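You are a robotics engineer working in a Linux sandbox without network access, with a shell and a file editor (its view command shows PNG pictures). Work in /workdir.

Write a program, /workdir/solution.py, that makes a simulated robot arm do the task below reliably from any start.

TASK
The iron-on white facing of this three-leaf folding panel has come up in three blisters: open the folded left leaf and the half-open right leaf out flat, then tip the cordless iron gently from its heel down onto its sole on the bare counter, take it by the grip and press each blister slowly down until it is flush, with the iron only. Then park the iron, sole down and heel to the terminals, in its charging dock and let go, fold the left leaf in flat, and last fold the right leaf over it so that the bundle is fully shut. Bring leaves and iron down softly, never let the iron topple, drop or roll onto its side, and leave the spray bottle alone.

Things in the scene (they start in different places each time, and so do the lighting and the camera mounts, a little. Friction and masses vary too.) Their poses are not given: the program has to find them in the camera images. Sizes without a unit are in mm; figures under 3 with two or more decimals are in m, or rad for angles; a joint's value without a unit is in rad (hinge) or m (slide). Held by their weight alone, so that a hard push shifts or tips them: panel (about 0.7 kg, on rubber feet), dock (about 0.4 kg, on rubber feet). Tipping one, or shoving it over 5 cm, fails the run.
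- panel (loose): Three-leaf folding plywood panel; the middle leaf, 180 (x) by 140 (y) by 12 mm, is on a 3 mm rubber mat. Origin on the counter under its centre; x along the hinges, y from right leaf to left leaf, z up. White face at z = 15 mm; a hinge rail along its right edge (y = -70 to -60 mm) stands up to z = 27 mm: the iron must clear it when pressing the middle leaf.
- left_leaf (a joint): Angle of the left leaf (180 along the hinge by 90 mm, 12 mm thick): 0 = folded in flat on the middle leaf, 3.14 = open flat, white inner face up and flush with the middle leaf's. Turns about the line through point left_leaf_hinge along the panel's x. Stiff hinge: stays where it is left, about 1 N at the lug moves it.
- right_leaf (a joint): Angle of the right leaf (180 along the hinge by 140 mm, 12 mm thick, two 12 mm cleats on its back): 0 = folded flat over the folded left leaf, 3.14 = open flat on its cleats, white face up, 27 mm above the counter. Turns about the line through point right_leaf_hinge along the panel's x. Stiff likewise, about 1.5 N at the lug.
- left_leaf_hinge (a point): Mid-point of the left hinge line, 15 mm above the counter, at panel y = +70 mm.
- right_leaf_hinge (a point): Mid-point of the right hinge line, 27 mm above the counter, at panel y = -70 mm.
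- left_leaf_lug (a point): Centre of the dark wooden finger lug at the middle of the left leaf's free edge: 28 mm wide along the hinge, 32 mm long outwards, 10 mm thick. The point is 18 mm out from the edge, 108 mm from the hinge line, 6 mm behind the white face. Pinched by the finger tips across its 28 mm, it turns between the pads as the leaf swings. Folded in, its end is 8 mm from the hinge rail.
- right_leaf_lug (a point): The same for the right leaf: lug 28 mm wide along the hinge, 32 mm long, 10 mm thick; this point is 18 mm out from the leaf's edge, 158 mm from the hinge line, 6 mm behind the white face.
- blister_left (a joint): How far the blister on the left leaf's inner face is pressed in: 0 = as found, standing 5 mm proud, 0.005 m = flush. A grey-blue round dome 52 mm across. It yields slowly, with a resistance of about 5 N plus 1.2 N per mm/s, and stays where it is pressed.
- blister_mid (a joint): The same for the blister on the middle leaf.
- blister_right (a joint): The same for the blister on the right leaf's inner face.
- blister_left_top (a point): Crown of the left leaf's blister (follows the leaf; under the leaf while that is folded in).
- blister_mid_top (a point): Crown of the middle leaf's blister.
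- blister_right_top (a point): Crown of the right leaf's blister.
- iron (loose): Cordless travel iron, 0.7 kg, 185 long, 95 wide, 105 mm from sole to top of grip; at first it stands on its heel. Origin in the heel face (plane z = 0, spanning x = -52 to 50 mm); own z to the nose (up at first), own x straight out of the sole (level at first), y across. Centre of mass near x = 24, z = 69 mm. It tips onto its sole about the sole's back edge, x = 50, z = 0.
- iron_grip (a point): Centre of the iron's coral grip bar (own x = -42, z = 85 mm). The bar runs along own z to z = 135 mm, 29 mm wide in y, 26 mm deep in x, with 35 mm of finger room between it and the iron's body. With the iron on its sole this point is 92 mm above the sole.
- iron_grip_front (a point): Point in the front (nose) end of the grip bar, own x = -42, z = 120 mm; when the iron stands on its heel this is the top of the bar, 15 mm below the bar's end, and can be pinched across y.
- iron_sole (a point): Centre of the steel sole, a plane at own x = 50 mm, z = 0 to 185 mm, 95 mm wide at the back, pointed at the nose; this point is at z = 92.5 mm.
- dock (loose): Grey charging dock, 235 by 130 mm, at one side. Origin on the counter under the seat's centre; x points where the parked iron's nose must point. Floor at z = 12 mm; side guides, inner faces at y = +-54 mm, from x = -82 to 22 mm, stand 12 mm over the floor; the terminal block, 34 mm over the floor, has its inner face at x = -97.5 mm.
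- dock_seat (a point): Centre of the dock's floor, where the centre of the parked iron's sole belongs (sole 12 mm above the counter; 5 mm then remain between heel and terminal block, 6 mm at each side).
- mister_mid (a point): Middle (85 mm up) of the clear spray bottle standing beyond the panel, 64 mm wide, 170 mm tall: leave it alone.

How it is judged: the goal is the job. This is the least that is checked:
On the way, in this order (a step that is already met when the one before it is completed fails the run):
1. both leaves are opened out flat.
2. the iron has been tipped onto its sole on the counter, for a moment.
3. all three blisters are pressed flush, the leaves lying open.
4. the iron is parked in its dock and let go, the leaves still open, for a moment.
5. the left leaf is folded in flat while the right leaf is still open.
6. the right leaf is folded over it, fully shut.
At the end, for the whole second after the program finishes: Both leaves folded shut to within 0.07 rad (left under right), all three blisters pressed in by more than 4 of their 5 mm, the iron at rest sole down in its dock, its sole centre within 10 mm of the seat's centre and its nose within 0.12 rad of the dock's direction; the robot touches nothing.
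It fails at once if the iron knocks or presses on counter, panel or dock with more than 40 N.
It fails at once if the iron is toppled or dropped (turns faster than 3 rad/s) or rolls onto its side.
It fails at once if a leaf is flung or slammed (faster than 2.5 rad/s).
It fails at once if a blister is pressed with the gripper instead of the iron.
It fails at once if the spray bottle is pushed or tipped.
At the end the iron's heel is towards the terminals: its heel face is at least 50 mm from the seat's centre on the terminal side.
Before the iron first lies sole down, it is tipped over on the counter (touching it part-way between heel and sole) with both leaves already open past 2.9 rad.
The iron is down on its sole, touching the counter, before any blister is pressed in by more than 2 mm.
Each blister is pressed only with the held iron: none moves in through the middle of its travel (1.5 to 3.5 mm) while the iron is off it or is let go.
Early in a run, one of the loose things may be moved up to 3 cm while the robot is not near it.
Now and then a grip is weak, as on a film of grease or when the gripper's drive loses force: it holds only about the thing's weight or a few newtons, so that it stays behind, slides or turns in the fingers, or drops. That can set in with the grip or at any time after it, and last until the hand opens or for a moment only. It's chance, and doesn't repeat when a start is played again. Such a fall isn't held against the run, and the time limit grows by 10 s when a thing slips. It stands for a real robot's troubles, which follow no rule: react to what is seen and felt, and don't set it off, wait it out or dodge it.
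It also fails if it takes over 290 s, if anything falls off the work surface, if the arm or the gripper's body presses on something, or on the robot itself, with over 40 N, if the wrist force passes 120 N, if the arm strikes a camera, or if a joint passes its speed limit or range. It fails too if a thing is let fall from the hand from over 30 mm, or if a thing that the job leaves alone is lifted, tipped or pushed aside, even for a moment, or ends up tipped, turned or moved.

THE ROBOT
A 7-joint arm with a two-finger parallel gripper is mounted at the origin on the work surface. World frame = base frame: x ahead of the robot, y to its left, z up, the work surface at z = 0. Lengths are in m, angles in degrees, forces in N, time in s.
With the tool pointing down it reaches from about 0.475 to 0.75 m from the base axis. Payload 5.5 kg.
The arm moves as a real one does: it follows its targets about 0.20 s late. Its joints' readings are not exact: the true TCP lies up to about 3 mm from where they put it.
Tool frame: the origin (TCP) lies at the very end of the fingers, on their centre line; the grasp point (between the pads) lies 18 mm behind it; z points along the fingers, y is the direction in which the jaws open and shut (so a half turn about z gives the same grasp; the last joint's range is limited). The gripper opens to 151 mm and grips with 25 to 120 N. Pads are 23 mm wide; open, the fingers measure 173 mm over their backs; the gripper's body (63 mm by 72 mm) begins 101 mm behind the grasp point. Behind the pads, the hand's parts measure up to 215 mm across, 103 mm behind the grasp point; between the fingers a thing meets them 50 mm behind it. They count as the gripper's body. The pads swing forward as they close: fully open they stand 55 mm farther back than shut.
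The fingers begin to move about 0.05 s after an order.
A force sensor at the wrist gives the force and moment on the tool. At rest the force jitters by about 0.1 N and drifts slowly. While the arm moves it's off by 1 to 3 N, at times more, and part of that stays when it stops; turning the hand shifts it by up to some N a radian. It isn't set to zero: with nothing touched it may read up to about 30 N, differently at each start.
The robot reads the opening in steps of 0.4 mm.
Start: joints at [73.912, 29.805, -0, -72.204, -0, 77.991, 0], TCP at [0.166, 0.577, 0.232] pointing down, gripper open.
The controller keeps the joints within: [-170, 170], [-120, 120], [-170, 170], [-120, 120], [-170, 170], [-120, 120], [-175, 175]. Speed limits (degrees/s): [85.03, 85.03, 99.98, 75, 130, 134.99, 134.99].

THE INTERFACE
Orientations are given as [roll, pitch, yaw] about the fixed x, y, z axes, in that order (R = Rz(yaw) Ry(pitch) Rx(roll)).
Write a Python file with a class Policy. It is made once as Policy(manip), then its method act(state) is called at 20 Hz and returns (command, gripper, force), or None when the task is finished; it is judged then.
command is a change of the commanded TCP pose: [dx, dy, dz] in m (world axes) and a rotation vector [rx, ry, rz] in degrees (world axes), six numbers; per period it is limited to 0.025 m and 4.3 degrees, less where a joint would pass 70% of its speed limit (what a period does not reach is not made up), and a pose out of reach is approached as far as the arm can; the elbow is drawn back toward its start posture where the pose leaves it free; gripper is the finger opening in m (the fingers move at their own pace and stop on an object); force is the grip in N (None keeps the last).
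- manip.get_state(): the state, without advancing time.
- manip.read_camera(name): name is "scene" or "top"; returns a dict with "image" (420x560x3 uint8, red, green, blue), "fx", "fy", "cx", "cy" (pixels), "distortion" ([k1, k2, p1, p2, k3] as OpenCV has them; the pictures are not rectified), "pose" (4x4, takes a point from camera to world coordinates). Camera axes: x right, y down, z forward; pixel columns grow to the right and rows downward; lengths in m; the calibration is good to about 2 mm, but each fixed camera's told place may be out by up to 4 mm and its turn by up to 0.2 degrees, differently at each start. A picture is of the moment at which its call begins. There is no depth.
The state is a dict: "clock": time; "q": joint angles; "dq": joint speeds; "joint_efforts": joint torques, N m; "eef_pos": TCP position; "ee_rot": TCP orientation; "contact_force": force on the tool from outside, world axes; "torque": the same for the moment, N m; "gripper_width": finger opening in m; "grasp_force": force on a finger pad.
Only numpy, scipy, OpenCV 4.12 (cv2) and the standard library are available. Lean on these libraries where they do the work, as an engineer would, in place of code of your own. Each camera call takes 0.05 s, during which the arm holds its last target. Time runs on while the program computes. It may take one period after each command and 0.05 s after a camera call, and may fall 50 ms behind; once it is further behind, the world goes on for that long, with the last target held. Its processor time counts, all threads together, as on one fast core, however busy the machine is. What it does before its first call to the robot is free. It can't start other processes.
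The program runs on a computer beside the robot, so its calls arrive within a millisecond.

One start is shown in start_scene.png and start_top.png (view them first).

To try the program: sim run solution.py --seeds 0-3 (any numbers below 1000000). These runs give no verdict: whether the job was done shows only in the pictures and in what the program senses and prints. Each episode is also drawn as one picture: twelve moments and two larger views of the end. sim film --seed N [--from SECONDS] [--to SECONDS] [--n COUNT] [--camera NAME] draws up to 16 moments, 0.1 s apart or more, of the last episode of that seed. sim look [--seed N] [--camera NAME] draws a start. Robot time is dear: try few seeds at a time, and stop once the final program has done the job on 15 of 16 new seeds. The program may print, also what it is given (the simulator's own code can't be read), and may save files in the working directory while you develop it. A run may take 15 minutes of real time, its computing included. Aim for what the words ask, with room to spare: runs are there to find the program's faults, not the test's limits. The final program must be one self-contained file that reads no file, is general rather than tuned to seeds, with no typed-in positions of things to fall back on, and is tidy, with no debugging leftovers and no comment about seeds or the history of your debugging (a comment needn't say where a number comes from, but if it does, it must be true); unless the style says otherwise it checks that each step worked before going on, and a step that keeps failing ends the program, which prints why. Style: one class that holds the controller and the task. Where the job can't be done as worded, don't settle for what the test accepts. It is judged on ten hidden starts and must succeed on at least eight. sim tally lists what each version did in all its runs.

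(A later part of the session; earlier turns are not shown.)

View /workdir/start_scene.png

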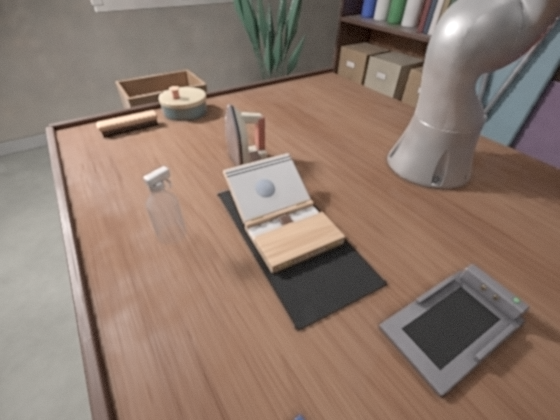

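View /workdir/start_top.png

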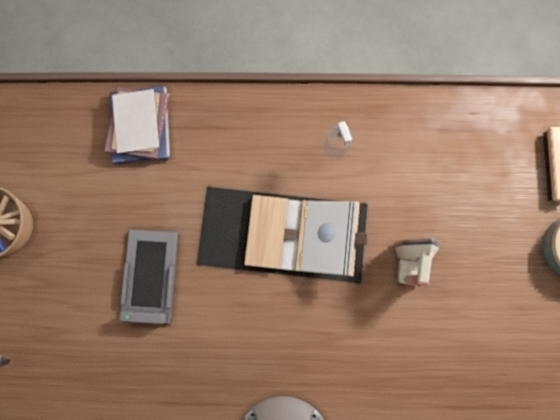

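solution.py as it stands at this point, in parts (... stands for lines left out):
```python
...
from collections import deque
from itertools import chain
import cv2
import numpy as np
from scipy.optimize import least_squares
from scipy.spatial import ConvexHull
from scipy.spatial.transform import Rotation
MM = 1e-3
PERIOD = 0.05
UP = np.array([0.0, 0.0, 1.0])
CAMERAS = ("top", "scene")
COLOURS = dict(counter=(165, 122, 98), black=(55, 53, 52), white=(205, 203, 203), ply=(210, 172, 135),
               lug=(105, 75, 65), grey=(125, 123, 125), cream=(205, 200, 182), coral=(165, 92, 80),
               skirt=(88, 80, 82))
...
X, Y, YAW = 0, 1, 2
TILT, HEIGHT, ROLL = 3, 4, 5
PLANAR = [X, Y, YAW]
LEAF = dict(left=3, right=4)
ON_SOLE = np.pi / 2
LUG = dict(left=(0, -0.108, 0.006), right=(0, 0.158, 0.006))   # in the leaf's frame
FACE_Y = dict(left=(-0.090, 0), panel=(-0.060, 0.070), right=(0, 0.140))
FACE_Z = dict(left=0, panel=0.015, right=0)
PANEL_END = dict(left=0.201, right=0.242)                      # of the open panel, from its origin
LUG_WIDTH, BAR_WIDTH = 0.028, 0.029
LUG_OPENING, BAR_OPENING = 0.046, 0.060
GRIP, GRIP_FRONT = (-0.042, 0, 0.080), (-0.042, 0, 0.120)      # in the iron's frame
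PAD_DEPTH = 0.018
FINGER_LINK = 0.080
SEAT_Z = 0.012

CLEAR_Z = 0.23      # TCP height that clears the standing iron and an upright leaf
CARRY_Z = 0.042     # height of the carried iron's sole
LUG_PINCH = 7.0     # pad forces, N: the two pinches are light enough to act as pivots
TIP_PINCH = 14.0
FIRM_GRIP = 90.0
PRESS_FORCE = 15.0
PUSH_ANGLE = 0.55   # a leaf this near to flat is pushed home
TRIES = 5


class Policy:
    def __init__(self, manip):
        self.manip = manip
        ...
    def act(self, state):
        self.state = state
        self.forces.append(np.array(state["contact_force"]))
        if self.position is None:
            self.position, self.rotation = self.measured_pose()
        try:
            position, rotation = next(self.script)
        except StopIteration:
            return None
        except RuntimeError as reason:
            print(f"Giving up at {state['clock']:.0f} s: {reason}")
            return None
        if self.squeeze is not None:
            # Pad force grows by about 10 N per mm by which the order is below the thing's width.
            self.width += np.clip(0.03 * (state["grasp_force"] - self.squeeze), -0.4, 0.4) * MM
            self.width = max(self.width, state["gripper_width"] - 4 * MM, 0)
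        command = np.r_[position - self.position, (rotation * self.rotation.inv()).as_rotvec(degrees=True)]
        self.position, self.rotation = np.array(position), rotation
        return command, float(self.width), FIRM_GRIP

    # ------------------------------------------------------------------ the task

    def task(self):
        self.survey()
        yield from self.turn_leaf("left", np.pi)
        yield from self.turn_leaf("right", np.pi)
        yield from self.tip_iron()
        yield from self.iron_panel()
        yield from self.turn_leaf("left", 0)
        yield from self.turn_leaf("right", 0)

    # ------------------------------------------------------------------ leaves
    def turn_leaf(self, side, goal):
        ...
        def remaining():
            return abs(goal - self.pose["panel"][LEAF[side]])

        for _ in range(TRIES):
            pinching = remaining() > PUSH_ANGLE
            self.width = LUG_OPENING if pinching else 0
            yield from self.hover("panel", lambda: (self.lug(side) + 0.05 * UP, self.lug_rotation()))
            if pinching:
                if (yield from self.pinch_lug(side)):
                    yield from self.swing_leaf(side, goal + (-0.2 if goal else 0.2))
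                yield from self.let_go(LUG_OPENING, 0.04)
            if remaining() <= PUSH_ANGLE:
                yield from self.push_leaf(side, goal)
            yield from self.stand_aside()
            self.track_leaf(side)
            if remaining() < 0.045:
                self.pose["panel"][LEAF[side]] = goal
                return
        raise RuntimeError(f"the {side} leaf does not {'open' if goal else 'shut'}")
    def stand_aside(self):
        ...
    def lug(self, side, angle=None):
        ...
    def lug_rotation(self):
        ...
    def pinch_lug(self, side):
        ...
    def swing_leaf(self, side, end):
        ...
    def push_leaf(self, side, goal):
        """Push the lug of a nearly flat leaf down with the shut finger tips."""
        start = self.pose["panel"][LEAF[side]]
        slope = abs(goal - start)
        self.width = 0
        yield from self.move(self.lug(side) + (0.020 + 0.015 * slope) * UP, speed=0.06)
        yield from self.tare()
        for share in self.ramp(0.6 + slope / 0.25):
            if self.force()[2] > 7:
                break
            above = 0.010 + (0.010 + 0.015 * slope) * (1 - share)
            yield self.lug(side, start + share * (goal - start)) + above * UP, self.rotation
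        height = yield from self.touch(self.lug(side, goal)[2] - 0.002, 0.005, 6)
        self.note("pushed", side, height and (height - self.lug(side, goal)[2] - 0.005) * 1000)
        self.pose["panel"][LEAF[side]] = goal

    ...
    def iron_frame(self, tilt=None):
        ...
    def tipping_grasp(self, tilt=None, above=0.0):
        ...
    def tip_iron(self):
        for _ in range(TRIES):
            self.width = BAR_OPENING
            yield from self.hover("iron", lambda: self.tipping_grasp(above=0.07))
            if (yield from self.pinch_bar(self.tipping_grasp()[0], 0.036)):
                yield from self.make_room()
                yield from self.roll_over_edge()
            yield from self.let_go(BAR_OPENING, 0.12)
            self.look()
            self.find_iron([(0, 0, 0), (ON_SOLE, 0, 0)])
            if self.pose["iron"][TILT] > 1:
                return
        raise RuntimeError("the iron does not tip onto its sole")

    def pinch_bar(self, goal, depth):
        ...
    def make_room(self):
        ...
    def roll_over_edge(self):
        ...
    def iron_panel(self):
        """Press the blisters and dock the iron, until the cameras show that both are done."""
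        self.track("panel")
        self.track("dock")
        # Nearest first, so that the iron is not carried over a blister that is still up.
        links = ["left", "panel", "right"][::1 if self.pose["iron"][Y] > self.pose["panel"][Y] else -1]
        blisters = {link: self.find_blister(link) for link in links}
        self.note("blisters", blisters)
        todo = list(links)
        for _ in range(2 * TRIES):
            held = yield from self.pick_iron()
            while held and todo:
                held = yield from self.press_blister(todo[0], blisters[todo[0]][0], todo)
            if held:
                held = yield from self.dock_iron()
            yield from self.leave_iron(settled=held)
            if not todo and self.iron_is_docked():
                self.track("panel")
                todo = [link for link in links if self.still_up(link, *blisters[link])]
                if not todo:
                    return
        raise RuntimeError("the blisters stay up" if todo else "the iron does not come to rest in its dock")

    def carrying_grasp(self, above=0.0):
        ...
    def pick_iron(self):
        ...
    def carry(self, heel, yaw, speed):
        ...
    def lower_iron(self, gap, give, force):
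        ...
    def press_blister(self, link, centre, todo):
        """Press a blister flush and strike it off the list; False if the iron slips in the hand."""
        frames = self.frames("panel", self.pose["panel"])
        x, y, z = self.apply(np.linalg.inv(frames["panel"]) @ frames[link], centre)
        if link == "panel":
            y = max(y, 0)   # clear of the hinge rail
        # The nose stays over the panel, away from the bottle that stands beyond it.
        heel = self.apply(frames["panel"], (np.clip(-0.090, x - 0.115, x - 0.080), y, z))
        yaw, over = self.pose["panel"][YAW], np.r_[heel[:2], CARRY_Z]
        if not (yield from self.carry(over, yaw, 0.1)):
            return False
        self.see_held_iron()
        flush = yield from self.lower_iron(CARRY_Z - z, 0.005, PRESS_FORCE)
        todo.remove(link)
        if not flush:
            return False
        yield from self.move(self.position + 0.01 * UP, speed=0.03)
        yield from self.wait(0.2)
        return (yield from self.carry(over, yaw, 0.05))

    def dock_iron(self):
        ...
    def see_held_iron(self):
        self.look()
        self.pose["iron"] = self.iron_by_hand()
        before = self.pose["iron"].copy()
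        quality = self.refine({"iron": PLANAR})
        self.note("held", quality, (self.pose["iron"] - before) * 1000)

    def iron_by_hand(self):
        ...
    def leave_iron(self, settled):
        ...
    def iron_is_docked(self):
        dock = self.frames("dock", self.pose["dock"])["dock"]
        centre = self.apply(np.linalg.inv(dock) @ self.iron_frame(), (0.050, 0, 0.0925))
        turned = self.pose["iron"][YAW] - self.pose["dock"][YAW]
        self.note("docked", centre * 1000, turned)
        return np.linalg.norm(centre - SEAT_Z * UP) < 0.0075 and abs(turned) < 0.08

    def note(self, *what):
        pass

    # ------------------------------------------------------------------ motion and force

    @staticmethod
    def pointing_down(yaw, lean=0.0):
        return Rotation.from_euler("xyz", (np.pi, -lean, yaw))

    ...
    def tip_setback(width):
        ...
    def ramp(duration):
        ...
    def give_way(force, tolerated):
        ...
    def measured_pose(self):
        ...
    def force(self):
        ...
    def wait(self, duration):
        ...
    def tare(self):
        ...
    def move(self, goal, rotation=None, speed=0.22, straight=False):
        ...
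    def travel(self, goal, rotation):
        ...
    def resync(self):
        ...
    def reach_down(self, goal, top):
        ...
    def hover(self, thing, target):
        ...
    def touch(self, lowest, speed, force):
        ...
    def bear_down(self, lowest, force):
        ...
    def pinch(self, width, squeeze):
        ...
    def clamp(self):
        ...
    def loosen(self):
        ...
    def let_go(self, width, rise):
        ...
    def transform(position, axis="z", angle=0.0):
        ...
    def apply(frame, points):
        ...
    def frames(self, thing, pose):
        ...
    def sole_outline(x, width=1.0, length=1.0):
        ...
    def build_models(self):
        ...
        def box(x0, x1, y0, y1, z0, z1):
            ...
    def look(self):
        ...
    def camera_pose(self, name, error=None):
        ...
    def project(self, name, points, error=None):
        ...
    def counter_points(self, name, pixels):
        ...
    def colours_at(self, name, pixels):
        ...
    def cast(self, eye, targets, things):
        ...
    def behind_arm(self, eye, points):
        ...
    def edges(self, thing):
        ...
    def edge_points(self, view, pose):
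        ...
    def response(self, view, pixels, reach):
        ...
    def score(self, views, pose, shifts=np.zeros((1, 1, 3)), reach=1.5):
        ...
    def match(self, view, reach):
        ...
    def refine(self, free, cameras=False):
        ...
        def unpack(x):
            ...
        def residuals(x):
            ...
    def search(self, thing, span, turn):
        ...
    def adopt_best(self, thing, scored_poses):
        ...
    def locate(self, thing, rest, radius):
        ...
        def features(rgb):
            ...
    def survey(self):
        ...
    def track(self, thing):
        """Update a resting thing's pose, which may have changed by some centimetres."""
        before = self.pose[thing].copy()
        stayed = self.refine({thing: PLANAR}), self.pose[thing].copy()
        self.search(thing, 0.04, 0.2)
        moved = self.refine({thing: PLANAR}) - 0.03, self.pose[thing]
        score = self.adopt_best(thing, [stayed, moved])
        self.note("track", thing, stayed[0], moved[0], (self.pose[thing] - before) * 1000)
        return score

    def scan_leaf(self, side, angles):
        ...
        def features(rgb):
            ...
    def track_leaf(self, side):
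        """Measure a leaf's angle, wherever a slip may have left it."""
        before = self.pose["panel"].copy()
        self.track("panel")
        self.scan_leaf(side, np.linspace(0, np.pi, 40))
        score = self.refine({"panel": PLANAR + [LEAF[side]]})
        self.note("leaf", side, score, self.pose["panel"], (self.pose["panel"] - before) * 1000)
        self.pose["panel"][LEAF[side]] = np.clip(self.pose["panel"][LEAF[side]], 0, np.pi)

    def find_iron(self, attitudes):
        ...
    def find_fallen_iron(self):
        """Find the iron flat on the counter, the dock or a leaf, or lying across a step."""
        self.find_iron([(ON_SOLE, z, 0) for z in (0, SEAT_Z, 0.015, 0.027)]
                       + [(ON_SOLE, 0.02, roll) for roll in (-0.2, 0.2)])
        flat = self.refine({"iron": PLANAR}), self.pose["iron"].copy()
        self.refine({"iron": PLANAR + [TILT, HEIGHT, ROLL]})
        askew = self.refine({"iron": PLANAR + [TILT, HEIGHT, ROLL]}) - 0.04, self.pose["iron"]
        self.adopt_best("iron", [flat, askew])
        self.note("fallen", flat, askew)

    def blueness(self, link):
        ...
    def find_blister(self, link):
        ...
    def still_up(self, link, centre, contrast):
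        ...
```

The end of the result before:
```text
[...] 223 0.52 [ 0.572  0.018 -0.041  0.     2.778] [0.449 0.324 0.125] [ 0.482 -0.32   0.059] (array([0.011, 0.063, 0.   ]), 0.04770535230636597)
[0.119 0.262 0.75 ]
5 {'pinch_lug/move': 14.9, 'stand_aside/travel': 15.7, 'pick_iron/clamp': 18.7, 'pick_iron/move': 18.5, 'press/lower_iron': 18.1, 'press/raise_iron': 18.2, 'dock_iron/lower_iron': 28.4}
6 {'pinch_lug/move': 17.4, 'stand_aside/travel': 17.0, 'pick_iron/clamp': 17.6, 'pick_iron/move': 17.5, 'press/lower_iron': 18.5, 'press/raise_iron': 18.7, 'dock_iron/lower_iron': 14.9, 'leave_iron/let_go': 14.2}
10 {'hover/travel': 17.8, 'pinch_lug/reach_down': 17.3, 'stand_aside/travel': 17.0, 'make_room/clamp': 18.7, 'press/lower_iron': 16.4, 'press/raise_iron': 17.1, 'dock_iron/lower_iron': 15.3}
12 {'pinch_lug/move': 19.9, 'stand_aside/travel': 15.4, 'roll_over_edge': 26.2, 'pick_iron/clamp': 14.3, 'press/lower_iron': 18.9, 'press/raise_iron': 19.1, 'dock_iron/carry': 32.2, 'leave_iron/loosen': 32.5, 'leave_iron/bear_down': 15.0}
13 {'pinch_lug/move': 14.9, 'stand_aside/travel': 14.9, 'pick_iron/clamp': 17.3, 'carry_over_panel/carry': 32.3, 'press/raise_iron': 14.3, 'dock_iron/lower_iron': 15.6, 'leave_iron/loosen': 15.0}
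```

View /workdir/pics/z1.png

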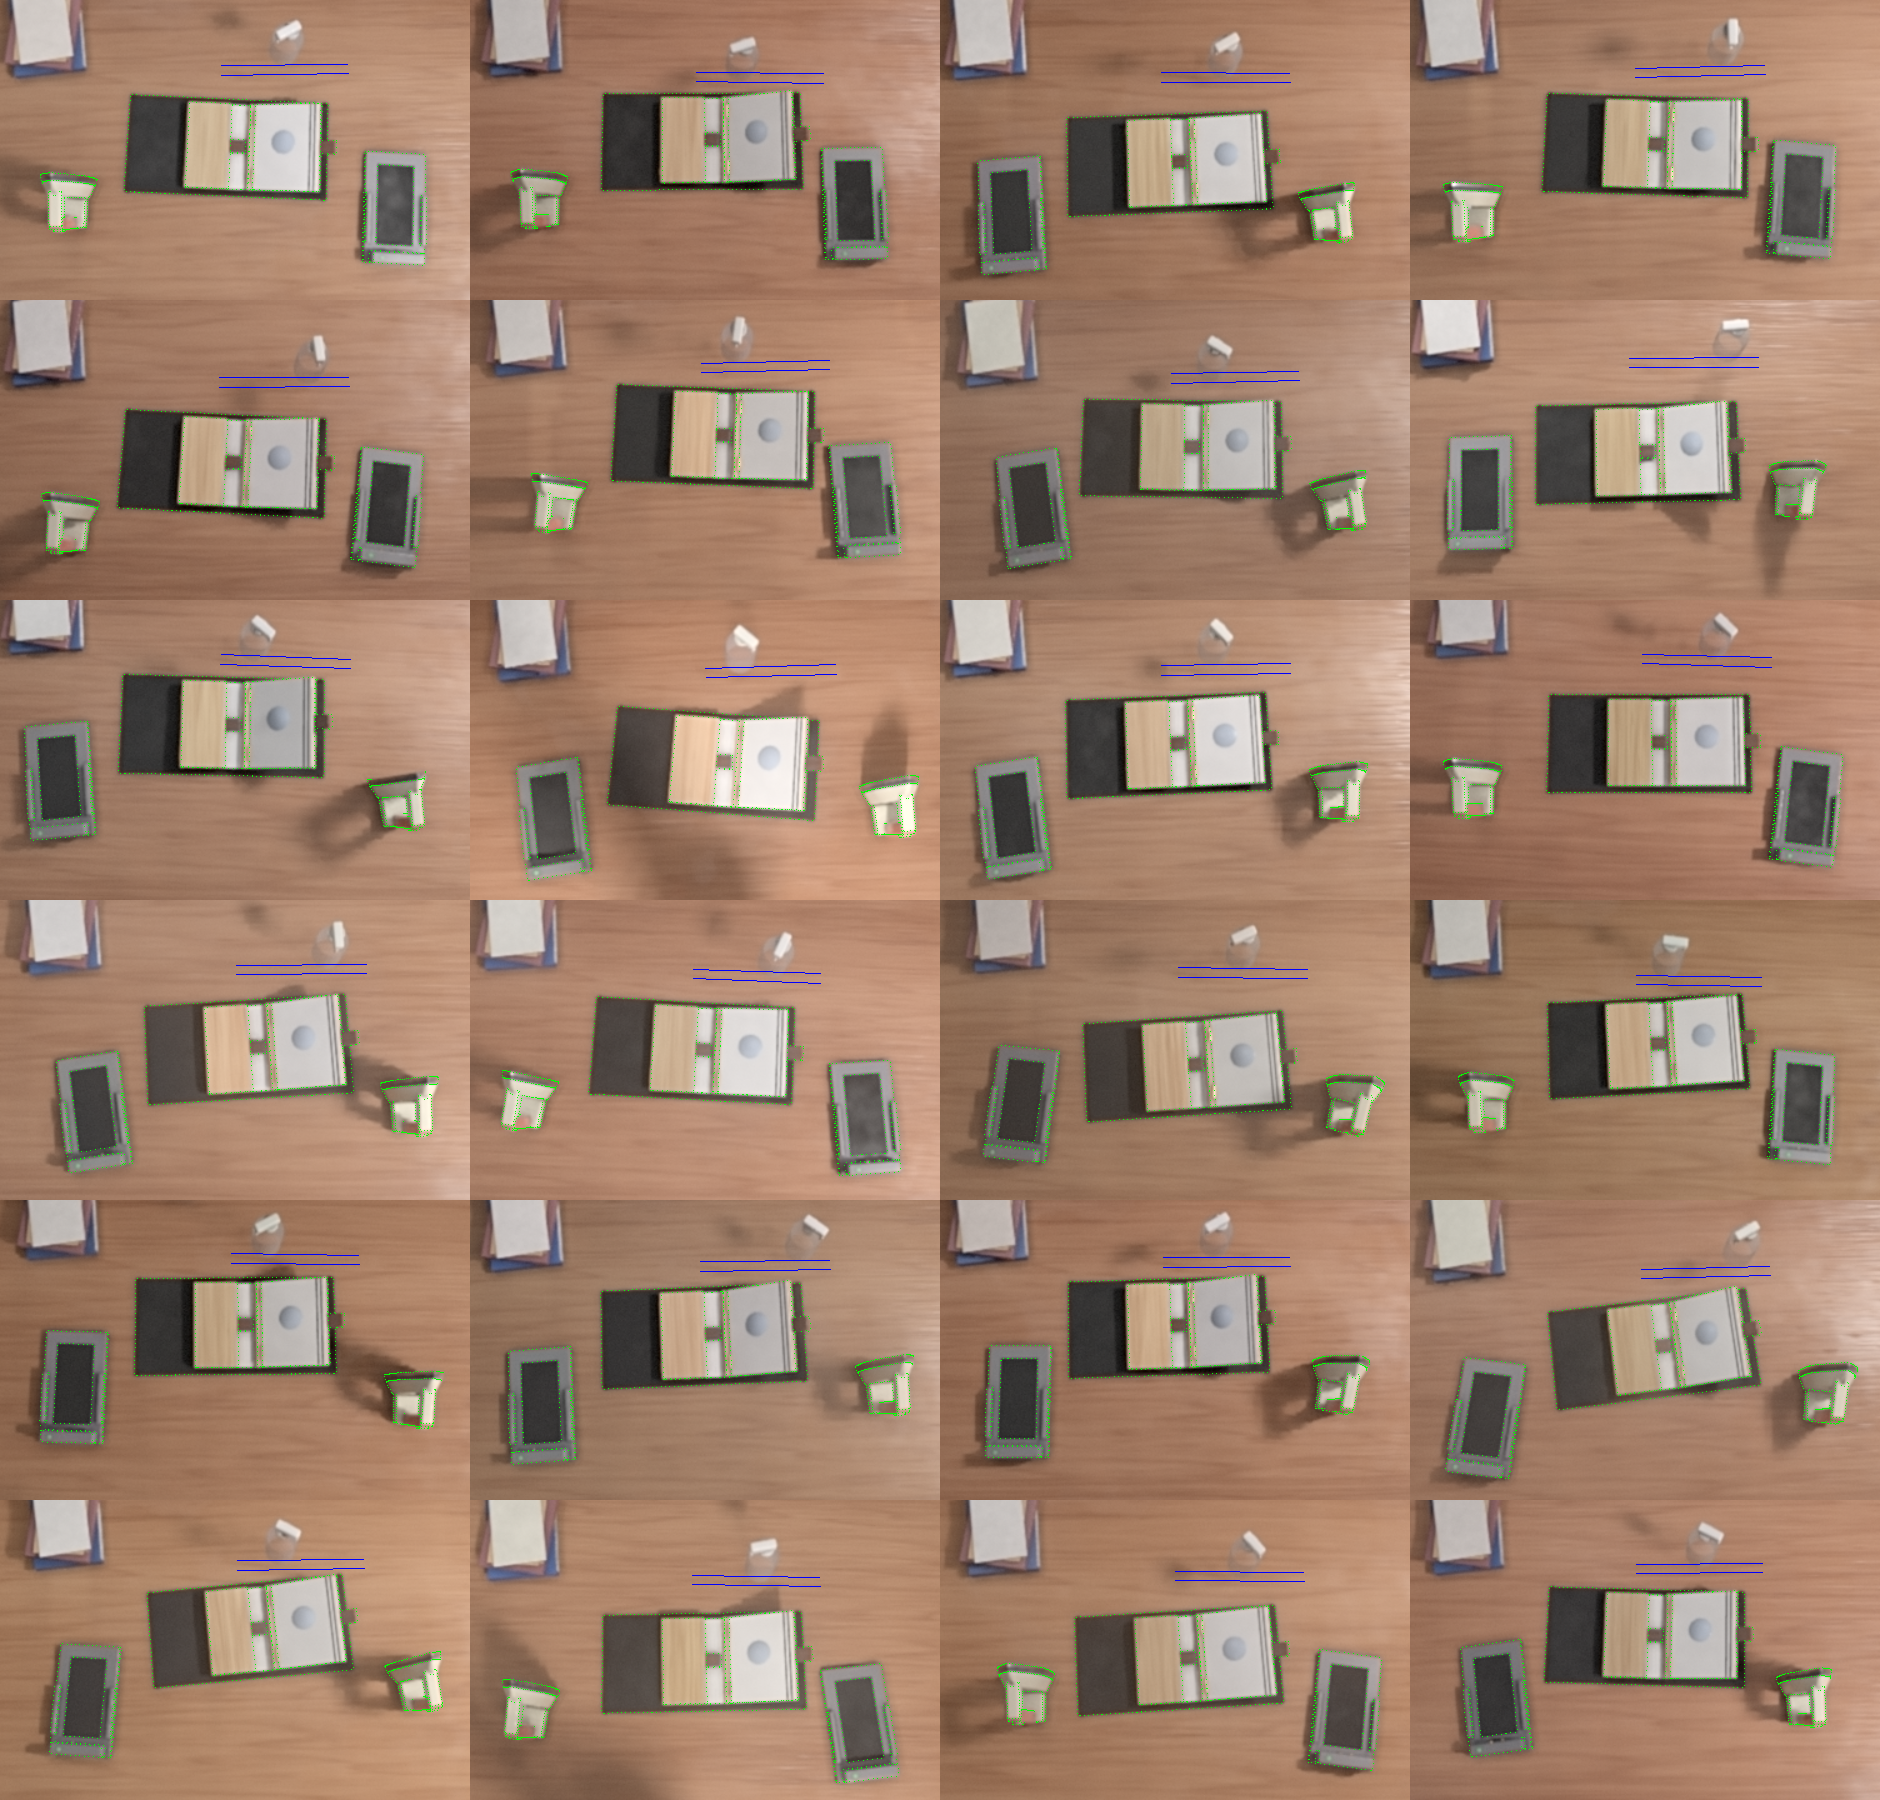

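```bash
cd /workdir; cp solution.py dev/solution_notes.py; python3 - <<'E'
import re
s=open('solution.py').read()
def rep(a,b):
    global s
    assert s.count(a)==1,(a,s.count(a)); s=s.replace(a,b)
rep('''        self.note("planar", self.refine({"iron": PLANAR}), (self.pose["iron"] - expected) * 1000)
''','''        self.refine({"iron": PLANAR})
''')
rep('''    def note(self, *what):
        pass

''','')
s=re.sub(r'^ *self\.note\(.*\n','',s,flags=re.M)
rep('''            print(f"Giving up at {state['clock']:.0f} s: {reason}")
''','''            self.report(f"giving up: {reason}")
''')
rep('''    # ------------------------------------------------------------------ the task
''','''    def report(self, message):
        print(f"{self.state['clock']:5.1f} s  {message}")

    # ------------------------------------------------------------------ the task
''')
rep('''        yield from self.turn_leaf("right", 0)
''','''        yield from self.turn_leaf("right", 0)
        self.report("done")
''')
rep('''                self.pose["panel"][LEAF[side]] = goal
                return
        raise''','''                self.report(f"{side} leaf felt flat and seen {remaining():.2f} rad from {'open' if goal else 'shut'}")
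                self.pose["panel"][LEAF[side]] = goal
                return
            self.report(f"{side} leaf is still {remaining():.2f} rad from flat")
        raise''')
rep('''            if self.pose["iron"][TILT] > 1:
                return
''','''            if self.pose["iron"][TILT] == ON_SOLE:
                self.report("iron lies on its sole")
                return
            self.report("iron is still on its heel")
''')
rep('''            if self.state["gripper_width"] < BAR_WIDTH - 0.004:
                return
''','''            if self.state["gripper_width"] < BAR_WIDTH - 0.004:
                self.report("iron slipped out of the fingers while tipping")
                return
''')
rep('''            yield from self.leave_iron(settled=held)
''','''            if not held:
                self.report("iron has slipped or snagged")
            yield from self.leave_iron(settled=held)
''')
rep('''                if not todo:
                    return
''','''                self.report(f"blisters still up: {', '.join(todo) or 'none'}")
                if not todo:
                    return
''')
rep('''        return np.linalg.norm(centre - SEAT_Z * UP) < 0.0075 and''','''        miss = np.linalg.norm(centre - SEAT_Z * UP)
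        self.report(f"iron lies {miss / MM:.1f} mm and {abs(turned):.2f} rad from its seat in the dock")
        return miss < 0.0075 and''')
rep("np.clip(-0.090, x","np.clip(-0.105, x")
rep("PUSH_ANGLE = 0.55","PUSH_ANGLE = 0.6 ")
rep('''        before = self.pose[thing].copy()
        stayed''','''        stayed''')
rep('''        score = self.adopt_best(thing, [stayed, moved])
        return score
''','''        return self.adopt_best(thing, [stayed, moved])
''')
rep('''        before = self.pose["panel"].copy()
        self.track("panel")''','''        self.track("panel")''')
rep('''        score = self.refine({"panel": PLANAR + [LEAF[side]]})''','''        self.refine({"panel": PLANAR + [LEAF[side]]})''')
rep("self.mis","self.mis") if False else None
open('solution.py','w').write(s)
E
awk 'length>120{print FILENAME": "FNR}' solution.py; sed -n 1,560p solution.py
```

```text
solution.py: 739
solution.py: 910
"""Open a folding panel, iron its three blisters flat, dock the iron and fold the panel shut.

Things are located by fitting the edges of simple solid models to both cameras. Motions are
generators that yield one TCP target per period; contacts are made under wrist force feedback.
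"""
from collections import deque

import cv2
import numpy as np
from scipy.optimize import least_squares
from scipy.spatial import ConvexHull
from scipy.spatial.transform import Rotation

MM = 1e-3
PERIOD = 0.05
UP = np.array([0.0, 0.0, 1.0])
CAMERAS = ("top", "scene")
COLOURS = dict(counter=(165, 122, 98), black=(55, 53, 52), white=(205, 203, 203), ply=(210, 172, 135),
               lug=(105, 75, 65), grey=(125, 123, 125), cream=(205, 200, 182), coral=(165, 92, 80),
               skirt=(88, 80, 82))

# A pose is an array. Panel: x, y, yaw, left angle, right angle. Dock: x, y, yaw.
# Iron: x, y, yaw, tilt (0 on its heel, ON_SOLE on its sole), z, roll, about the sole's back edge.
X, Y, YAW = 0, 1, 2
TILT, HEIGHT, ROLL = 3, 4, 5
PLANAR = [X, Y, YAW]
LEAF = dict(left=3, right=4)
ON_SOLE = np.pi / 2

LUG = dict(left=(0, -0.108, 0.006), right=(0, 0.158, 0.006))   # in the leaf's frame
FACE_Y = dict(left=(-0.090, 0), panel=(-0.060, 0.070), right=(0, 0.140))
FACE_Z = dict(left=0, panel=0.015, right=0)
PANEL_END = dict(left=0.201, right=0.242)                      # of the open panel, from its origin
LUG_WIDTH, BAR_WIDTH = 0.028, 0.029
LUG_OPENING, BAR_OPENING = 0.046, 0.060
GRIP, GRIP_FRONT = (-0.042, 0, 0.080), (-0.042, 0, 0.120)      # in the iron's frame
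PAD_DEPTH = 0.018
FINGER_LINK = 0.080
SEAT_Z = 0.012

CLEAR_Z = 0.23      # TCP height that clears the standing iron and an upright leaf
CARRY_Z = 0.042     # height of the carried iron's sole
LUG_PINCH = 7.0     # pad forces, N: the two pinches are light enough to act as pivots
TIP_PINCH = 12.0
FIRM_GRIP = 90.0
PRESS_FORCE = 15.0
PUSH_ANGLE = 0.6    # a leaf this near to flat is pushed home
TRIES = 5


class Policy:
    def __init__(self, manip):
        self.manip = manip
        self.solids, self.marks = self.build_models()
        self.pose = {}
        self.cameras = {}
        self.camera_error = {name: np.zeros(6) for name in CAMERAS}
        self.arm = None
        self.offset = np.zeros(3)   # arm coordinates minus camera coordinates, learnt by touch
        self.state = self.position = self.rotation = None
        self.width, self.squeeze = 0.05, None
        self.heel_to_tcp = None     # in tool axes, while the iron is carried
        self.forces, self.zero = deque(maxlen=3), np.zeros(3)
        self.script = self.task()

    def act(self, state):
        self.state = state
        self.forces.append(np.array(state["contact_force"]))
        if self.position is None:
            self.position, self.rotation = self.measured_pose()
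        try:
            position, rotation = next(self.script)
        except StopIteration:
            return None
        except RuntimeError as reason:
            self.report(f"giving up: {reason}")
            return None
        if self.squeeze is not None:
            # Pad force grows by about 10 N per mm by which the order is below the thing's width.
            self.width += np.clip(0.03 * (state["grasp_force"] - self.squeeze), -0.4, 0.4) * MM
            self.width = max(self.width, state["gripper_width"] - 1.5 * MM, 0)
        command = np.r_[position - self.position, (rotation * self.rotation.inv()).as_rotvec(degrees=True)]
        self.position, self.rotation = np.array(position), rotation
        return command, float(self.width), FIRM_GRIP

    def report(self, message):
        print(f"{self.state['clock']:5.1f} s  {message}")

    # ------------------------------------------------------------------ the task

    def task(self):
        self.survey()
        yield from self.turn_leaf("left", np.pi)
        yield from self.turn_leaf("right", np.pi)
        yield from self.tip_iron()
        yield from self.iron_panel()
        yield from self.turn_leaf("left", 0)
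        yield from self.turn_leaf("right", 0)
        self.report("done")

    # ------------------------------------------------------------------ leaves

    def turn_leaf(self, side, goal):
        """Swing a leaf nearly home by its lug, push it flat, and check it with the arm out of the way."""
        def remaining():
            return abs(goal - self.pose["panel"][LEAF[side]])

        for _ in range(TRIES):
            nearly_home = remaining() < PUSH_ANGLE
            self.width = 0 if nearly_home else LUG_OPENING
            yield from self.hover("panel", lambda: (self.lug(side) + 0.05 * UP, self.lug_rotation()))
            if not nearly_home:
                nearly_home = ((yield from self.pinch_lug(side))
                               and (yield from self.swing_leaf(side, goal + (-0.2 if goal else 0.2))))
                yield from self.let_go(LUG_OPENING, 0.04)
            felt_flat = nearly_home and (yield from self.push_leaf(side, goal))
            yield from self.stand_aside()
            self.track_leaf(side, anywhere=not felt_flat)
            if felt_flat and remaining() < 0.15:
                self.report(f"{side} leaf felt flat and seen {remaining():.2f} rad from {'open' if goal else 'shut'}")
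                self.pose["panel"][LEAF[side]] = goal
                return
            self.report(f"{side} leaf is still {remaining():.2f} rad from flat")
        raise RuntimeError(f"the {side} leaf does not {'open' if goal else 'shut'}")

    def stand_aside(self, end=-1):
        """Look from beside one end of the panel (-1 right, 1 left), where the arm hides little else."""
        spot = self.apply(self.frames("panel", self.pose["panel"])["panel"], (-0.03, 0.27 * end, CLEAR_Z))
        yield from self.travel(spot, self.rotation)
        self.look()

    def lug(self, side, angle=None):
        pose = self.pose["panel"].copy()
        if angle is not None:
            pose[LEAF[side]] = angle
        return self.apply(self.frames("panel", pose)[side], LUG[side]) + self.offset

    def lug_rotation(self):
        return self.pointing_down(self.pose["panel"][YAW] + np.pi / 2)

    def pinch_lug(self, side):
        angle = self.pose["panel"][LEAF[side]]
        if side == "left" and min(angle, np.pi - angle) < 0.04:
            # Lying flat, this lug is only 1 mm above the surface under it: find that by touch.
            floor = (0.015 if angle < 1 else 0.003) - self.tip_setback(self.width)
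            level = floor + self.offset[2]
            if not (yield from self.reach_down(np.r_[self.lug(side)[:2], level + 0.005], level + 0.012)):
                return False
            height = yield from self.touch(floor - 0.006, 0.005, 2.5)
            if height is None:
                return False
            self.offset[2] = height - floor
            yield from self.move(self.lug(side) - (0.0045 + self.tip_setback(LUG_WIDTH)) * UP)
        else:
            top = self.lug(side)[2] + 0.005 + 0.012 * np.sin(angle)
            if not (yield from self.reach_down(self.lug(side) - (0.0065 + self.tip_setback(LUG_WIDTH)) * UP, top)):
                return False
        return (yield from self.pinch(LUG_WIDTH, LUG_PINCH))

    def swing_leaf(self, side, end):
        """Carry the pinched lug round the hinge, giving way to forces off that arc; False if it is lost."""
        start, first = self.pose["panel"][LEAF[side]], self.lug(side)
        origin = self.position.copy()
        # Under load the lug pivots about a point some 5 mm outside the pads' middle.
        stretch = 1 + 0.005 / abs(LUG[side][1])
        for share in self.ramp(1 + abs(end - start) / 0.55):
            angle = start + share * (end - start)
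            lug = self.lug(side, angle)
            along = np.sign(end - start) * (self.lug(side, angle + 0.01) - lug)
            along /= np.linalg.norm(along)
            force = self.force()
            if self.state["grasp_force"] < 0.3 or force @ along < -9:
                return False
            origin += self.give_way(force - along * (force @ along), 2.5)
            self.pose["panel"][LEAF[side]] = angle
            yield origin + stretch * (lug - first), self.rotation
        yield from self.wait(0.2)
        return True

    def push_leaf(self, side, goal):
        """Push the lug of a nearly flat leaf down with the shut finger tips; True if it is felt to lie flat."""
        start = self.pose["panel"][LEAF[side]]
        slope = abs(goal - start)
        self.width = 0
        yield from self.move(self.lug(side) + (0.020 + 0.015 * slope) * UP, speed=0.06)
        yield from self.tare()
        for share in self.ramp(0.6 + slope / 0.25):
            if self.force()[2] > 7:
                break
            above = 0.010 + (0.010 + 0.015 * slope) * (1 - share)
            yield self.lug(side, start + share * (goal - start)) + above * UP, self.rotation
        height = yield from self.touch(self.lug(side, goal)[2] - 0.002, 0.005, 6)
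        self.pose["panel"][LEAF[side]] = goal
        return height is not None and abs(height - self.lug(side)[2] - 0.005) < 0.003

    # ------------------------------------------------------------------ tipping the iron

    def iron_frame(self, tilt=None):
        pose = self.pose["iron"].copy()
        if tilt is not None:
            pose[TILT] = tilt
        return self.frames("iron", pose)["iron"]

    def tipping_grasp(self, tilt=None, above=0.0):
        """TCP pose with the pads on the bar's front end. The lean keeps the wrist from the scene camera."""
        rotation = self.pointing_down(self.pose["iron"][YAW], lean=0.17)
        pads = self.apply(self.iron_frame(tilt), GRIP_FRONT) + self.offset
        return pads + rotation.apply(PAD_DEPTH * UP) + above * UP, rotation

    def tip_iron(self):
        for _ in range(TRIES):
            self.width = BAR_OPENING
            yield from self.hover("iron", lambda: self.tipping_grasp(above=0.07))
            if (yield from self.pinch_bar(self.tipping_grasp()[0], 0.036)):
                yield from self.make_room()
                yield from self.roll_over_edge()
            yield from self.let_go(BAR_OPENING, 0.12)
            self.look()
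            self.find_iron([(0, 0, 0), (ON_SOLE, 0, 0)])
            if self.pose["iron"][TILT] == ON_SOLE:
                self.report("iron lies on its sole")
                return
            self.report("iron is still on its heel")
        raise RuntimeError("the iron does not tip onto its sole")

    def pinch_bar(self, goal, depth):
        """Pinch the grip bar with the TCP at a goal that lies some depth below the bar's top."""
        return (yield from self.reach_down(goal, goal[2] + depth)) and (yield from self.pinch(BAR_WIDTH, TIP_PINCH))

    def make_room(self):
        """Set the standing iron further from the panel if its sole would not land on the bare counter."""
        panel = self.frames("panel", self.pose["panel"])["panel"]
        sole = self.apply(np.linalg.inv(panel) @ self.iron_frame(ON_SOLE), self.sole_outline(50) * MM)
        outward = np.sign(sole[0, 1])
        lacking = PANEL_END["left" if outward > 0 else "right"] + 0.008 - (outward * sole[:, 1]).min()
        if lacking <= 0:
            return
        shift = outward * (lacking + 0.005) * panel[:3, 1]
        yield from self.clamp()
        for step in (0.005 * UP, shift, -0.003 * UP):
            yield from self.move(self.position + step, speed=0.02)
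        yield from self.touch(self.position[2] - 0.006, 0.003, -2)
        yield from self.loosen()
        self.pose["iron"][:2] += shift[:2]

    def roll_over_edge(self):
        """Lead the pinched bar round the sole's back edge, leaving the iron's weight on that edge."""
        shift = self.position - self.tipping_grasp()[0]
        for share in self.ramp(6.5):
            load = -self.force()[2]
            shift[2] += 0.05 * MM * (np.clip(load, -2, np.interp(share, (0, 0.33), (4.5, 3))) - load)
            if load < -6:   # the sole is down early: stop sinking
                shift[2] += max(self.state["eef_pos"][2] - self.position[2], 0) / 2
            if self.state["gripper_width"] < BAR_WIDTH - 0.004:
                self.report("iron slipped out of the fingers while tipping")
                return
            yield self.tipping_grasp(share * (ON_SOLE - 0.04))[0] + shift, self.rotation
        yield from self.touch(self.position[2] - 0.025, 0.005, 3)

    # ------------------------------------------------------------------ pressing and docking

    def iron_panel(self):
        """Press the blisters and dock the iron, until the cameras show that both are done."""
        self.track("panel")
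        self.track("dock")
        # Nearest first, so that the iron is not carried over a blister that is still up.
        links = ["left", "panel", "right"][::1 if self.pose["iron"][Y] > self.pose["panel"][Y] else -1]
        blisters = {link: self.find_blister(link) for link in links}
        todo = list(links)
        for _ in range(2 * TRIES):
            held = yield from self.pick_iron()
            places = {link: self.pressing_place(link, blisters[link][0]) for link in links}
            while held and todo:
                held = ((yield from self.carry_over_panel(places[todo[0]]))
                        and (yield from self.press(places[todo.pop(0)])))
            held = held and (yield from self.dock_iron(places[links[-1]]))
            if not held:
                self.report("iron has slipped or snagged")
            yield from self.leave_iron(settled=held)
            if not todo and self.iron_is_docked():
                self.track("panel")
                todo = [link for link in links if self.still_up(link, *blisters[link])]
                self.report(f"blisters still up: {', '.join(todo) or 'none'}")
                if not todo:
                    return
        raise RuntimeError("the blisters stay up" if todo else "the iron does not come to rest in its dock")

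    def carrying_grasp(self, above=0.0):
        """TCP pose square to the iron, with the bar well inside the pads."""
        frame = self.iron_frame()
        rotation = Rotation.from_matrix(frame[:3, :3] @ [[0, 0, 1], [0, -1, 0], [1, 0, 0]])
        pads = self.apply(frame, GRIP) + self.offset
        return pads + rotation.apply((PAD_DEPTH + 0.003) * UP) + above * UP, rotation

    def pick_iron(self):
        """Take the iron by its grip and lift it; True if its weight hangs on the hand."""
        self.width = BAR_OPENING
        yield from self.hover("iron", lambda: self.carrying_grasp(above=0.06))
        if not (yield from self.pinch_bar(self.carrying_grasp()[0], 0.034)):
            return False
        yield from self.clamp()
        self.heel_to_tcp = self.rotation.inv().apply(self.position - self.pose["iron"][[X, Y, HEIGHT]] - self.offset)
        yield from self.move(self.position + max(CARRY_Z - self.pose["iron"][HEIGHT], 0.02) * UP, speed=0.04)
        yield from self.wait(0.5)
        weight = -(np.mean(self.forces, axis=0) - self.zero)[2]
        self.zero = np.mean(self.forces, axis=0)
        return weight > 3.5 and self.state["gripper_width"] > BAR_WIDTH / 2

    def carry(self, heel, yaw, speed=0.1):
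        """Bring the middle of the sole's back edge to a point; False if the iron drops or runs into something."""
        rotation = self.pointing_down(yaw)
        goal = heel + self.offset + rotation.apply(self.heel_to_tcp)
        for _ in range(TRIES):
            alarm = False
            for target in self.move(goal, rotation, speed, straight=True):
                alarm = self.force()[2] > 5 or np.linalg.norm(self.force()) > 8
                if alarm:
                    yield self.measured_pose()[0], self.rotation
                    break
                yield target
            # In motion the force is not to be trusted, so it is judged at rest.
            yield from self.wait(0.8 if alarm else 0.5)
            if alarm:
                self.position, self.rotation = self.measured_pose()
            if self.state["gripper_width"] < BAR_WIDTH / 2 or self.force()[2] > 4.5 or np.linalg.norm(self.force()) > 6:
                return False
            self.zero = np.mean(self.forces, axis=0)
            if not alarm:
                return True
        return False

    def lower_iron(self, floor, give, force):
        """Lower the carried iron to a floor whose top may yield; return how far above it the sole stops."""
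        level = self.position[2] - CARRY_Z + floor
        yield from self.touch(level + give + 0.003, 0.006, 3.5)
        rests = yield from self.bear_down(level - 0.005, force)
        return self.state["eef_pos"][2] - level if rests else -np.inf

    def raise_iron(self):
        yield from self.move(self.position + (CARRY_Z - self.iron_by_hand()[HEIGHT]) * UP, speed=0.03)
        yield from self.wait(0.2)

    def pressing_place(self, link, blister):
        """Where the sole's back edge belongs, on the leaf's face, to press a blister."""
        frames = self.frames("panel", self.pose["panel"])
        x, y, z = self.apply(np.linalg.inv(frames["panel"]) @ frames[link], blister)
        if link == "panel":
            y = max(y, 0)   # clear of the hinge rail
        # The nose stays over the panel, away from the bottle that stands beyond it.
        return self.apply(frames["panel"], (np.clip(-0.105, x - 0.115, x - 0.080), y, z))

    def carry_over_panel(self, place):
        return (yield from self.carry(np.r_[place[:2], CARRY_Z], self.pose["panel"][YAW]))

    def press(self, place):
        """Press the blister under the iron flush; False if the iron turns out to have slipped in the hand."""
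        if not -0.002 < (yield from self.lower_iron(place[2], 0.005, PRESS_FORCE)) < 0.004:
            return False
        yield from self.raise_iron()
        return True

    def dock_iron(self, flat_place):
        """Bring the iron in over the dock's open end and stand it on the floor; False if it slips or snags."""
        self.look()
        self.pose["iron"] = self.iron_by_hand()
        self.recheck_dock()
        dock = self.frames("dock", self.pose["dock"])["dock"]
        yaw = self.pose["dock"][YAW]
        if not (yield from self.carry(self.apply(dock, (-0.070, 0, CARRY_Z)), yaw)):
            return False
        if self.see_held_iron():
            if not (yield from self.carry(self.apply(dock, (-0.091, 0, CARRY_Z)), yaw, 0.03)):
                return False
            gap = yield from self.lower_iron(SEAT_Z, 0, 9)
            if gap < 0.006:
                return gap > -0.004
            yield from self.raise_iron()
            yield from self.carry(self.apply(dock, (-0.070, 0, CARRY_Z)), yaw, 0.03)
        # It hangs askew or stands on a guide: take it to where it can be let go and gripped afresh.
        yield from self.carry_over_panel(flat_place)
        return False

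    def see_held_iron(self):
        """Correct where the iron hangs in the hand; False if it is seen to hang askew."""
        self.look()
        self.pose["iron"] = expected = self.iron_by_hand()
        self.refine({"iron": PLANAR})
        score = self.refine({"iron": PLANAR + [TILT, HEIGHT]})
        change = self.pose["iron"] - expected
        if score > 0.3:
            # Over the first few millimetres the arm is as much to be believed as the cameras.
            shift = change[[X, Y, HEIGHT]]
            self.heel_to_tcp -= self.rotation.inv().apply(shift - np.clip(shift, -0.004, 0.004) / 2)
        return score <= 0.3 or abs(change[TILT]) < 0.08

    def iron_by_hand(self):
        """The pose that the iron has if it has not moved in the hand."""
        heel = self.position - self.rotation.apply(self.heel_to_tcp) - self.offset
        return np.r_[heel[:2], self.rotation.as_euler("xyz")[2], ON_SOLE, heel[2], 0]

    def leave_iron(self, settled):
        """Ease the iron down flat if it is still in the hand, let go, and see where it lies."""
        if self.heel_to_tcp is not None:
            if self.state["gripper_width"] > BAR_WIDTH / 2:
                lowest = self.position[2] - self.iron_by_hand()[HEIGHT] - 0.003
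                yield from self.touch(lowest, 0.006, 3.5)
                yield from self.loosen()
                yield from self.bear_down(lowest, 12)
                # A blister under a slipped iron may still be sinking, which it must do with the iron held.
                yield from self.wait(0 if settled else 1.5)
            self.pose["iron"], self.heel_to_tcp = self.iron_by_hand(), None
        yield from self.let_go(BAR_OPENING, 0.13)
        if settled:
            self.look()
            self.find_iron([(ON_SOLE, SEAT_Z, 0)])
        else:
            yield from self.stand_aside(1 if self.pose["iron"][Y] < self.pose["panel"][Y] else -1)
            self.find_fallen_iron()
            self.track("panel")

    def iron_is_docked(self):
        self.recheck_dock()
        dock = self.frames("dock", self.pose["dock"])["dock"]
        centre = self.apply(np.linalg.inv(dock) @ self.iron_frame(), (0.050, 0, 0.0925))
        turned = self.pose["iron"][YAW] - self.pose["dock"][YAW]
        miss = np.linalg.norm(centre - SEAT_Z * UP)
        self.report(f"iron lies {miss / MM:.1f} mm and {abs(turned):.2f} rad from its seat in the dock")
        return miss < 0.0075 and max(abs(turned), abs(self.pose["iron"][ROLL])) < 0.08

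    # ------------------------------------------------------------------ motion and force

    @staticmethod
    def pointing_down(yaw, lean=0.0):
        return Rotation.from_euler("xyz", (np.pi, -lean, yaw))

    @staticmethod
    def tip_setback(width):
        """How far the finger tips stand behind the TCP at an opening."""
        return FINGER_LINK - np.sqrt(FINGER_LINK ** 2 - (width / 2) ** 2)

    @staticmethod
    def ramp(duration):
        steps = int(np.ceil(duration / PERIOD))
        return (1 - np.cos(np.pi * np.arange(1, steps + 1) / steps)) / 2

    @staticmethod
    def give_way(force, tolerated):
        """This period's step along a force, for the part of it above the tolerated size."""
        return 0.05 * MM * force * max(1 - tolerated / (np.linalg.norm(force) + 1e-9), 0)

    def measured_pose(self):
        return np.array(self.state["eef_pos"]), Rotation.from_euler("xyz", self.state["ee_rot"], degrees=True)

    def force(self):
        return self.forces[-1] - self.zero

    def wait(self, duration):
        for _ in range(round(duration / PERIOD)):
            yield self.position, self.rotation

    def tare(self):
        yield from self.wait(0.55)
        self.zero = np.mean(self.forces, axis=0)

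    def move(self, goal, rotation=None, speed=0.22, straight=False):
        """Move smoothly at a mean speed, in a straight line or on an arc about the base."""
        start, first = self.position, self.rotation
        turn = np.zeros(3) if rotation is None else (rotation * first.inv()).as_rotvec()
        swing = 0 if straight else np.arctan2(goal[1], goal[0]) - np.arctan2(start[1], start[0])
        unswung = Rotation.from_rotvec(-swing * UP).apply(goal)
        # The controller cuts off what is too fast for the joints: the hand's spin and tilt count too.
        duration = max(0.3, np.linalg.norm(goal - start) / speed, abs(turn[2] - swing) / 0.85)
        for share in self.ramp(duration + np.linalg.norm(turn[:2]) / 0.4):
            yield (Rotation.from_rotvec(share * swing * UP).apply(start + share * (unswung - start)),
                   Rotation.from_rotvec(share * turn) * first)

    def travel(self, goal, rotation):
        """Go to a pose by a path that is clear of the things on the counter."""
        far = np.linalg.norm((goal - self.position)[:2]) > 0.08
        height = max(goal[2], self.position[2], CLEAR_Z * far)
        for point, turned in ((np.r_[self.position[:2], height], self.rotation),
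                              (np.r_[goal[:2], height], rotation), (goal, rotation)):
            if np.linalg.norm(point - self.position) > 0.1 * MM or not turned.approx_equal(self.rotation, 1e-3):
                yield from self.move(point, turned)
        yield from self.wait(0.25)

    def resync(self):
        """At rest in free space: make up for whatever part of the commands the controller has cut off."""
        goal = self.position, self.rotation
        position, rotation = self.measured_pose()
        if np.linalg.norm(position - goal[0]) > 0.6 * MM or not rotation.approx_equal(goal[1], 0.003):
            yield from self.wait(0.5)
            self.position, self.rotation = self.measured_pose()
            yield from self.move(*goal)
            yield from self.wait(0.3)

    def reach_down(self, goal, top):
        """Lower the open fingers about a thing, slowly past the level of its top; False if they land on it."""
        yield from self.wait(0.3)
        yield from self.resync()
        yield from self.move(np.r_[goal[:2], top + 0.005], speed=0.1)
        yield from self.tare()
        if (yield from self.touch(max(top - 0.011, goal[2]), 0.012, 4)) is not None:
            return False
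        yield from self.move(goal, speed=0.04)
        return True

    def hover(self, thing, target):
        """Go to a pose above a thing and look again from there, until the thing is seen to stay put."""
        for _ in range(TRIES):
            yield from self.travel(*target())
            self.look()
            self.track(thing)
            if np.linalg.norm(target()[0] - self.position) < 0.004:
                return
        raise RuntimeError(f"the {thing} is seen in a different place at every look")

    def touch(self, lowest, speed, force):
        """Go down until a force is felt; return the TCP height of that contact, or None."""
        while self.force()[2] < force:
            if self.state["eef_pos"][2] < lowest + 0.5 * MM:
                return None
            yield np.r_[self.position[:2], max(self.position[2] - speed * PERIOD, lowest)], self.rotation
        height = self.state["eef_pos"][2]
        yield np.r_[self.position[:2], height + 0.2 * MM], self.rotation
        return height

    def bear_down(self, lowest, force):
        """Sink slowly until the hand rests against a force; False if it does not, or gets too low."""
        heights = deque(maxlen=8)
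        deadline = self.state["clock"] + 10
        while self.position[2] > lowest and self.state["clock"] < deadline:
            heights.append(self.state["eef_pos"][2])
            felt = self.force()[2]
            if felt > 0.8 * force and len(heights) == heights.maxlen and heights[0] - heights[-1] < 0.15 * MM:
                return True
            speed = 3 * MM * np.clip(1 - felt / force, -1, 1)
            yield self.position - speed * PERIOD * UP, self.rotation
        return False

    def pinch(self, width, squeeze):
        """Close lightly on a thing, following it sideways so as not to shove it; True if it is held."""
        yield from self.tare()
        start, jaws = self.position, self.rotation.apply((0, 1, 0))
        self.squeeze = squeeze
        steady = 0
        for _ in range(round(7 / PERIOD)):
            side = self.force() @ jaws
            self.width += np.interp(abs(side), (0.5, 2.5), (0, 0.03 * squeeze * MM))
            if self.state["grasp_force"] < 0.2:
                self.width = min(self.width, max(self.width - 0.3 * MM, width + 0.002))
            held = self.state["grasp_force"] > 0.7 * squeeze
            steady = steady + 1 if held and abs(side) < 0.8 else 0
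            if steady > 3 or self.state["gripper_width"] < width - 0.005:
                break
            yield self.position + self.give_way(side * jaws, 0.3), self.rotation
        if not held or abs(self.state["gripper_width"] - width) > 0.004:
            return False
        self.offset += self.position - start
        return True
```

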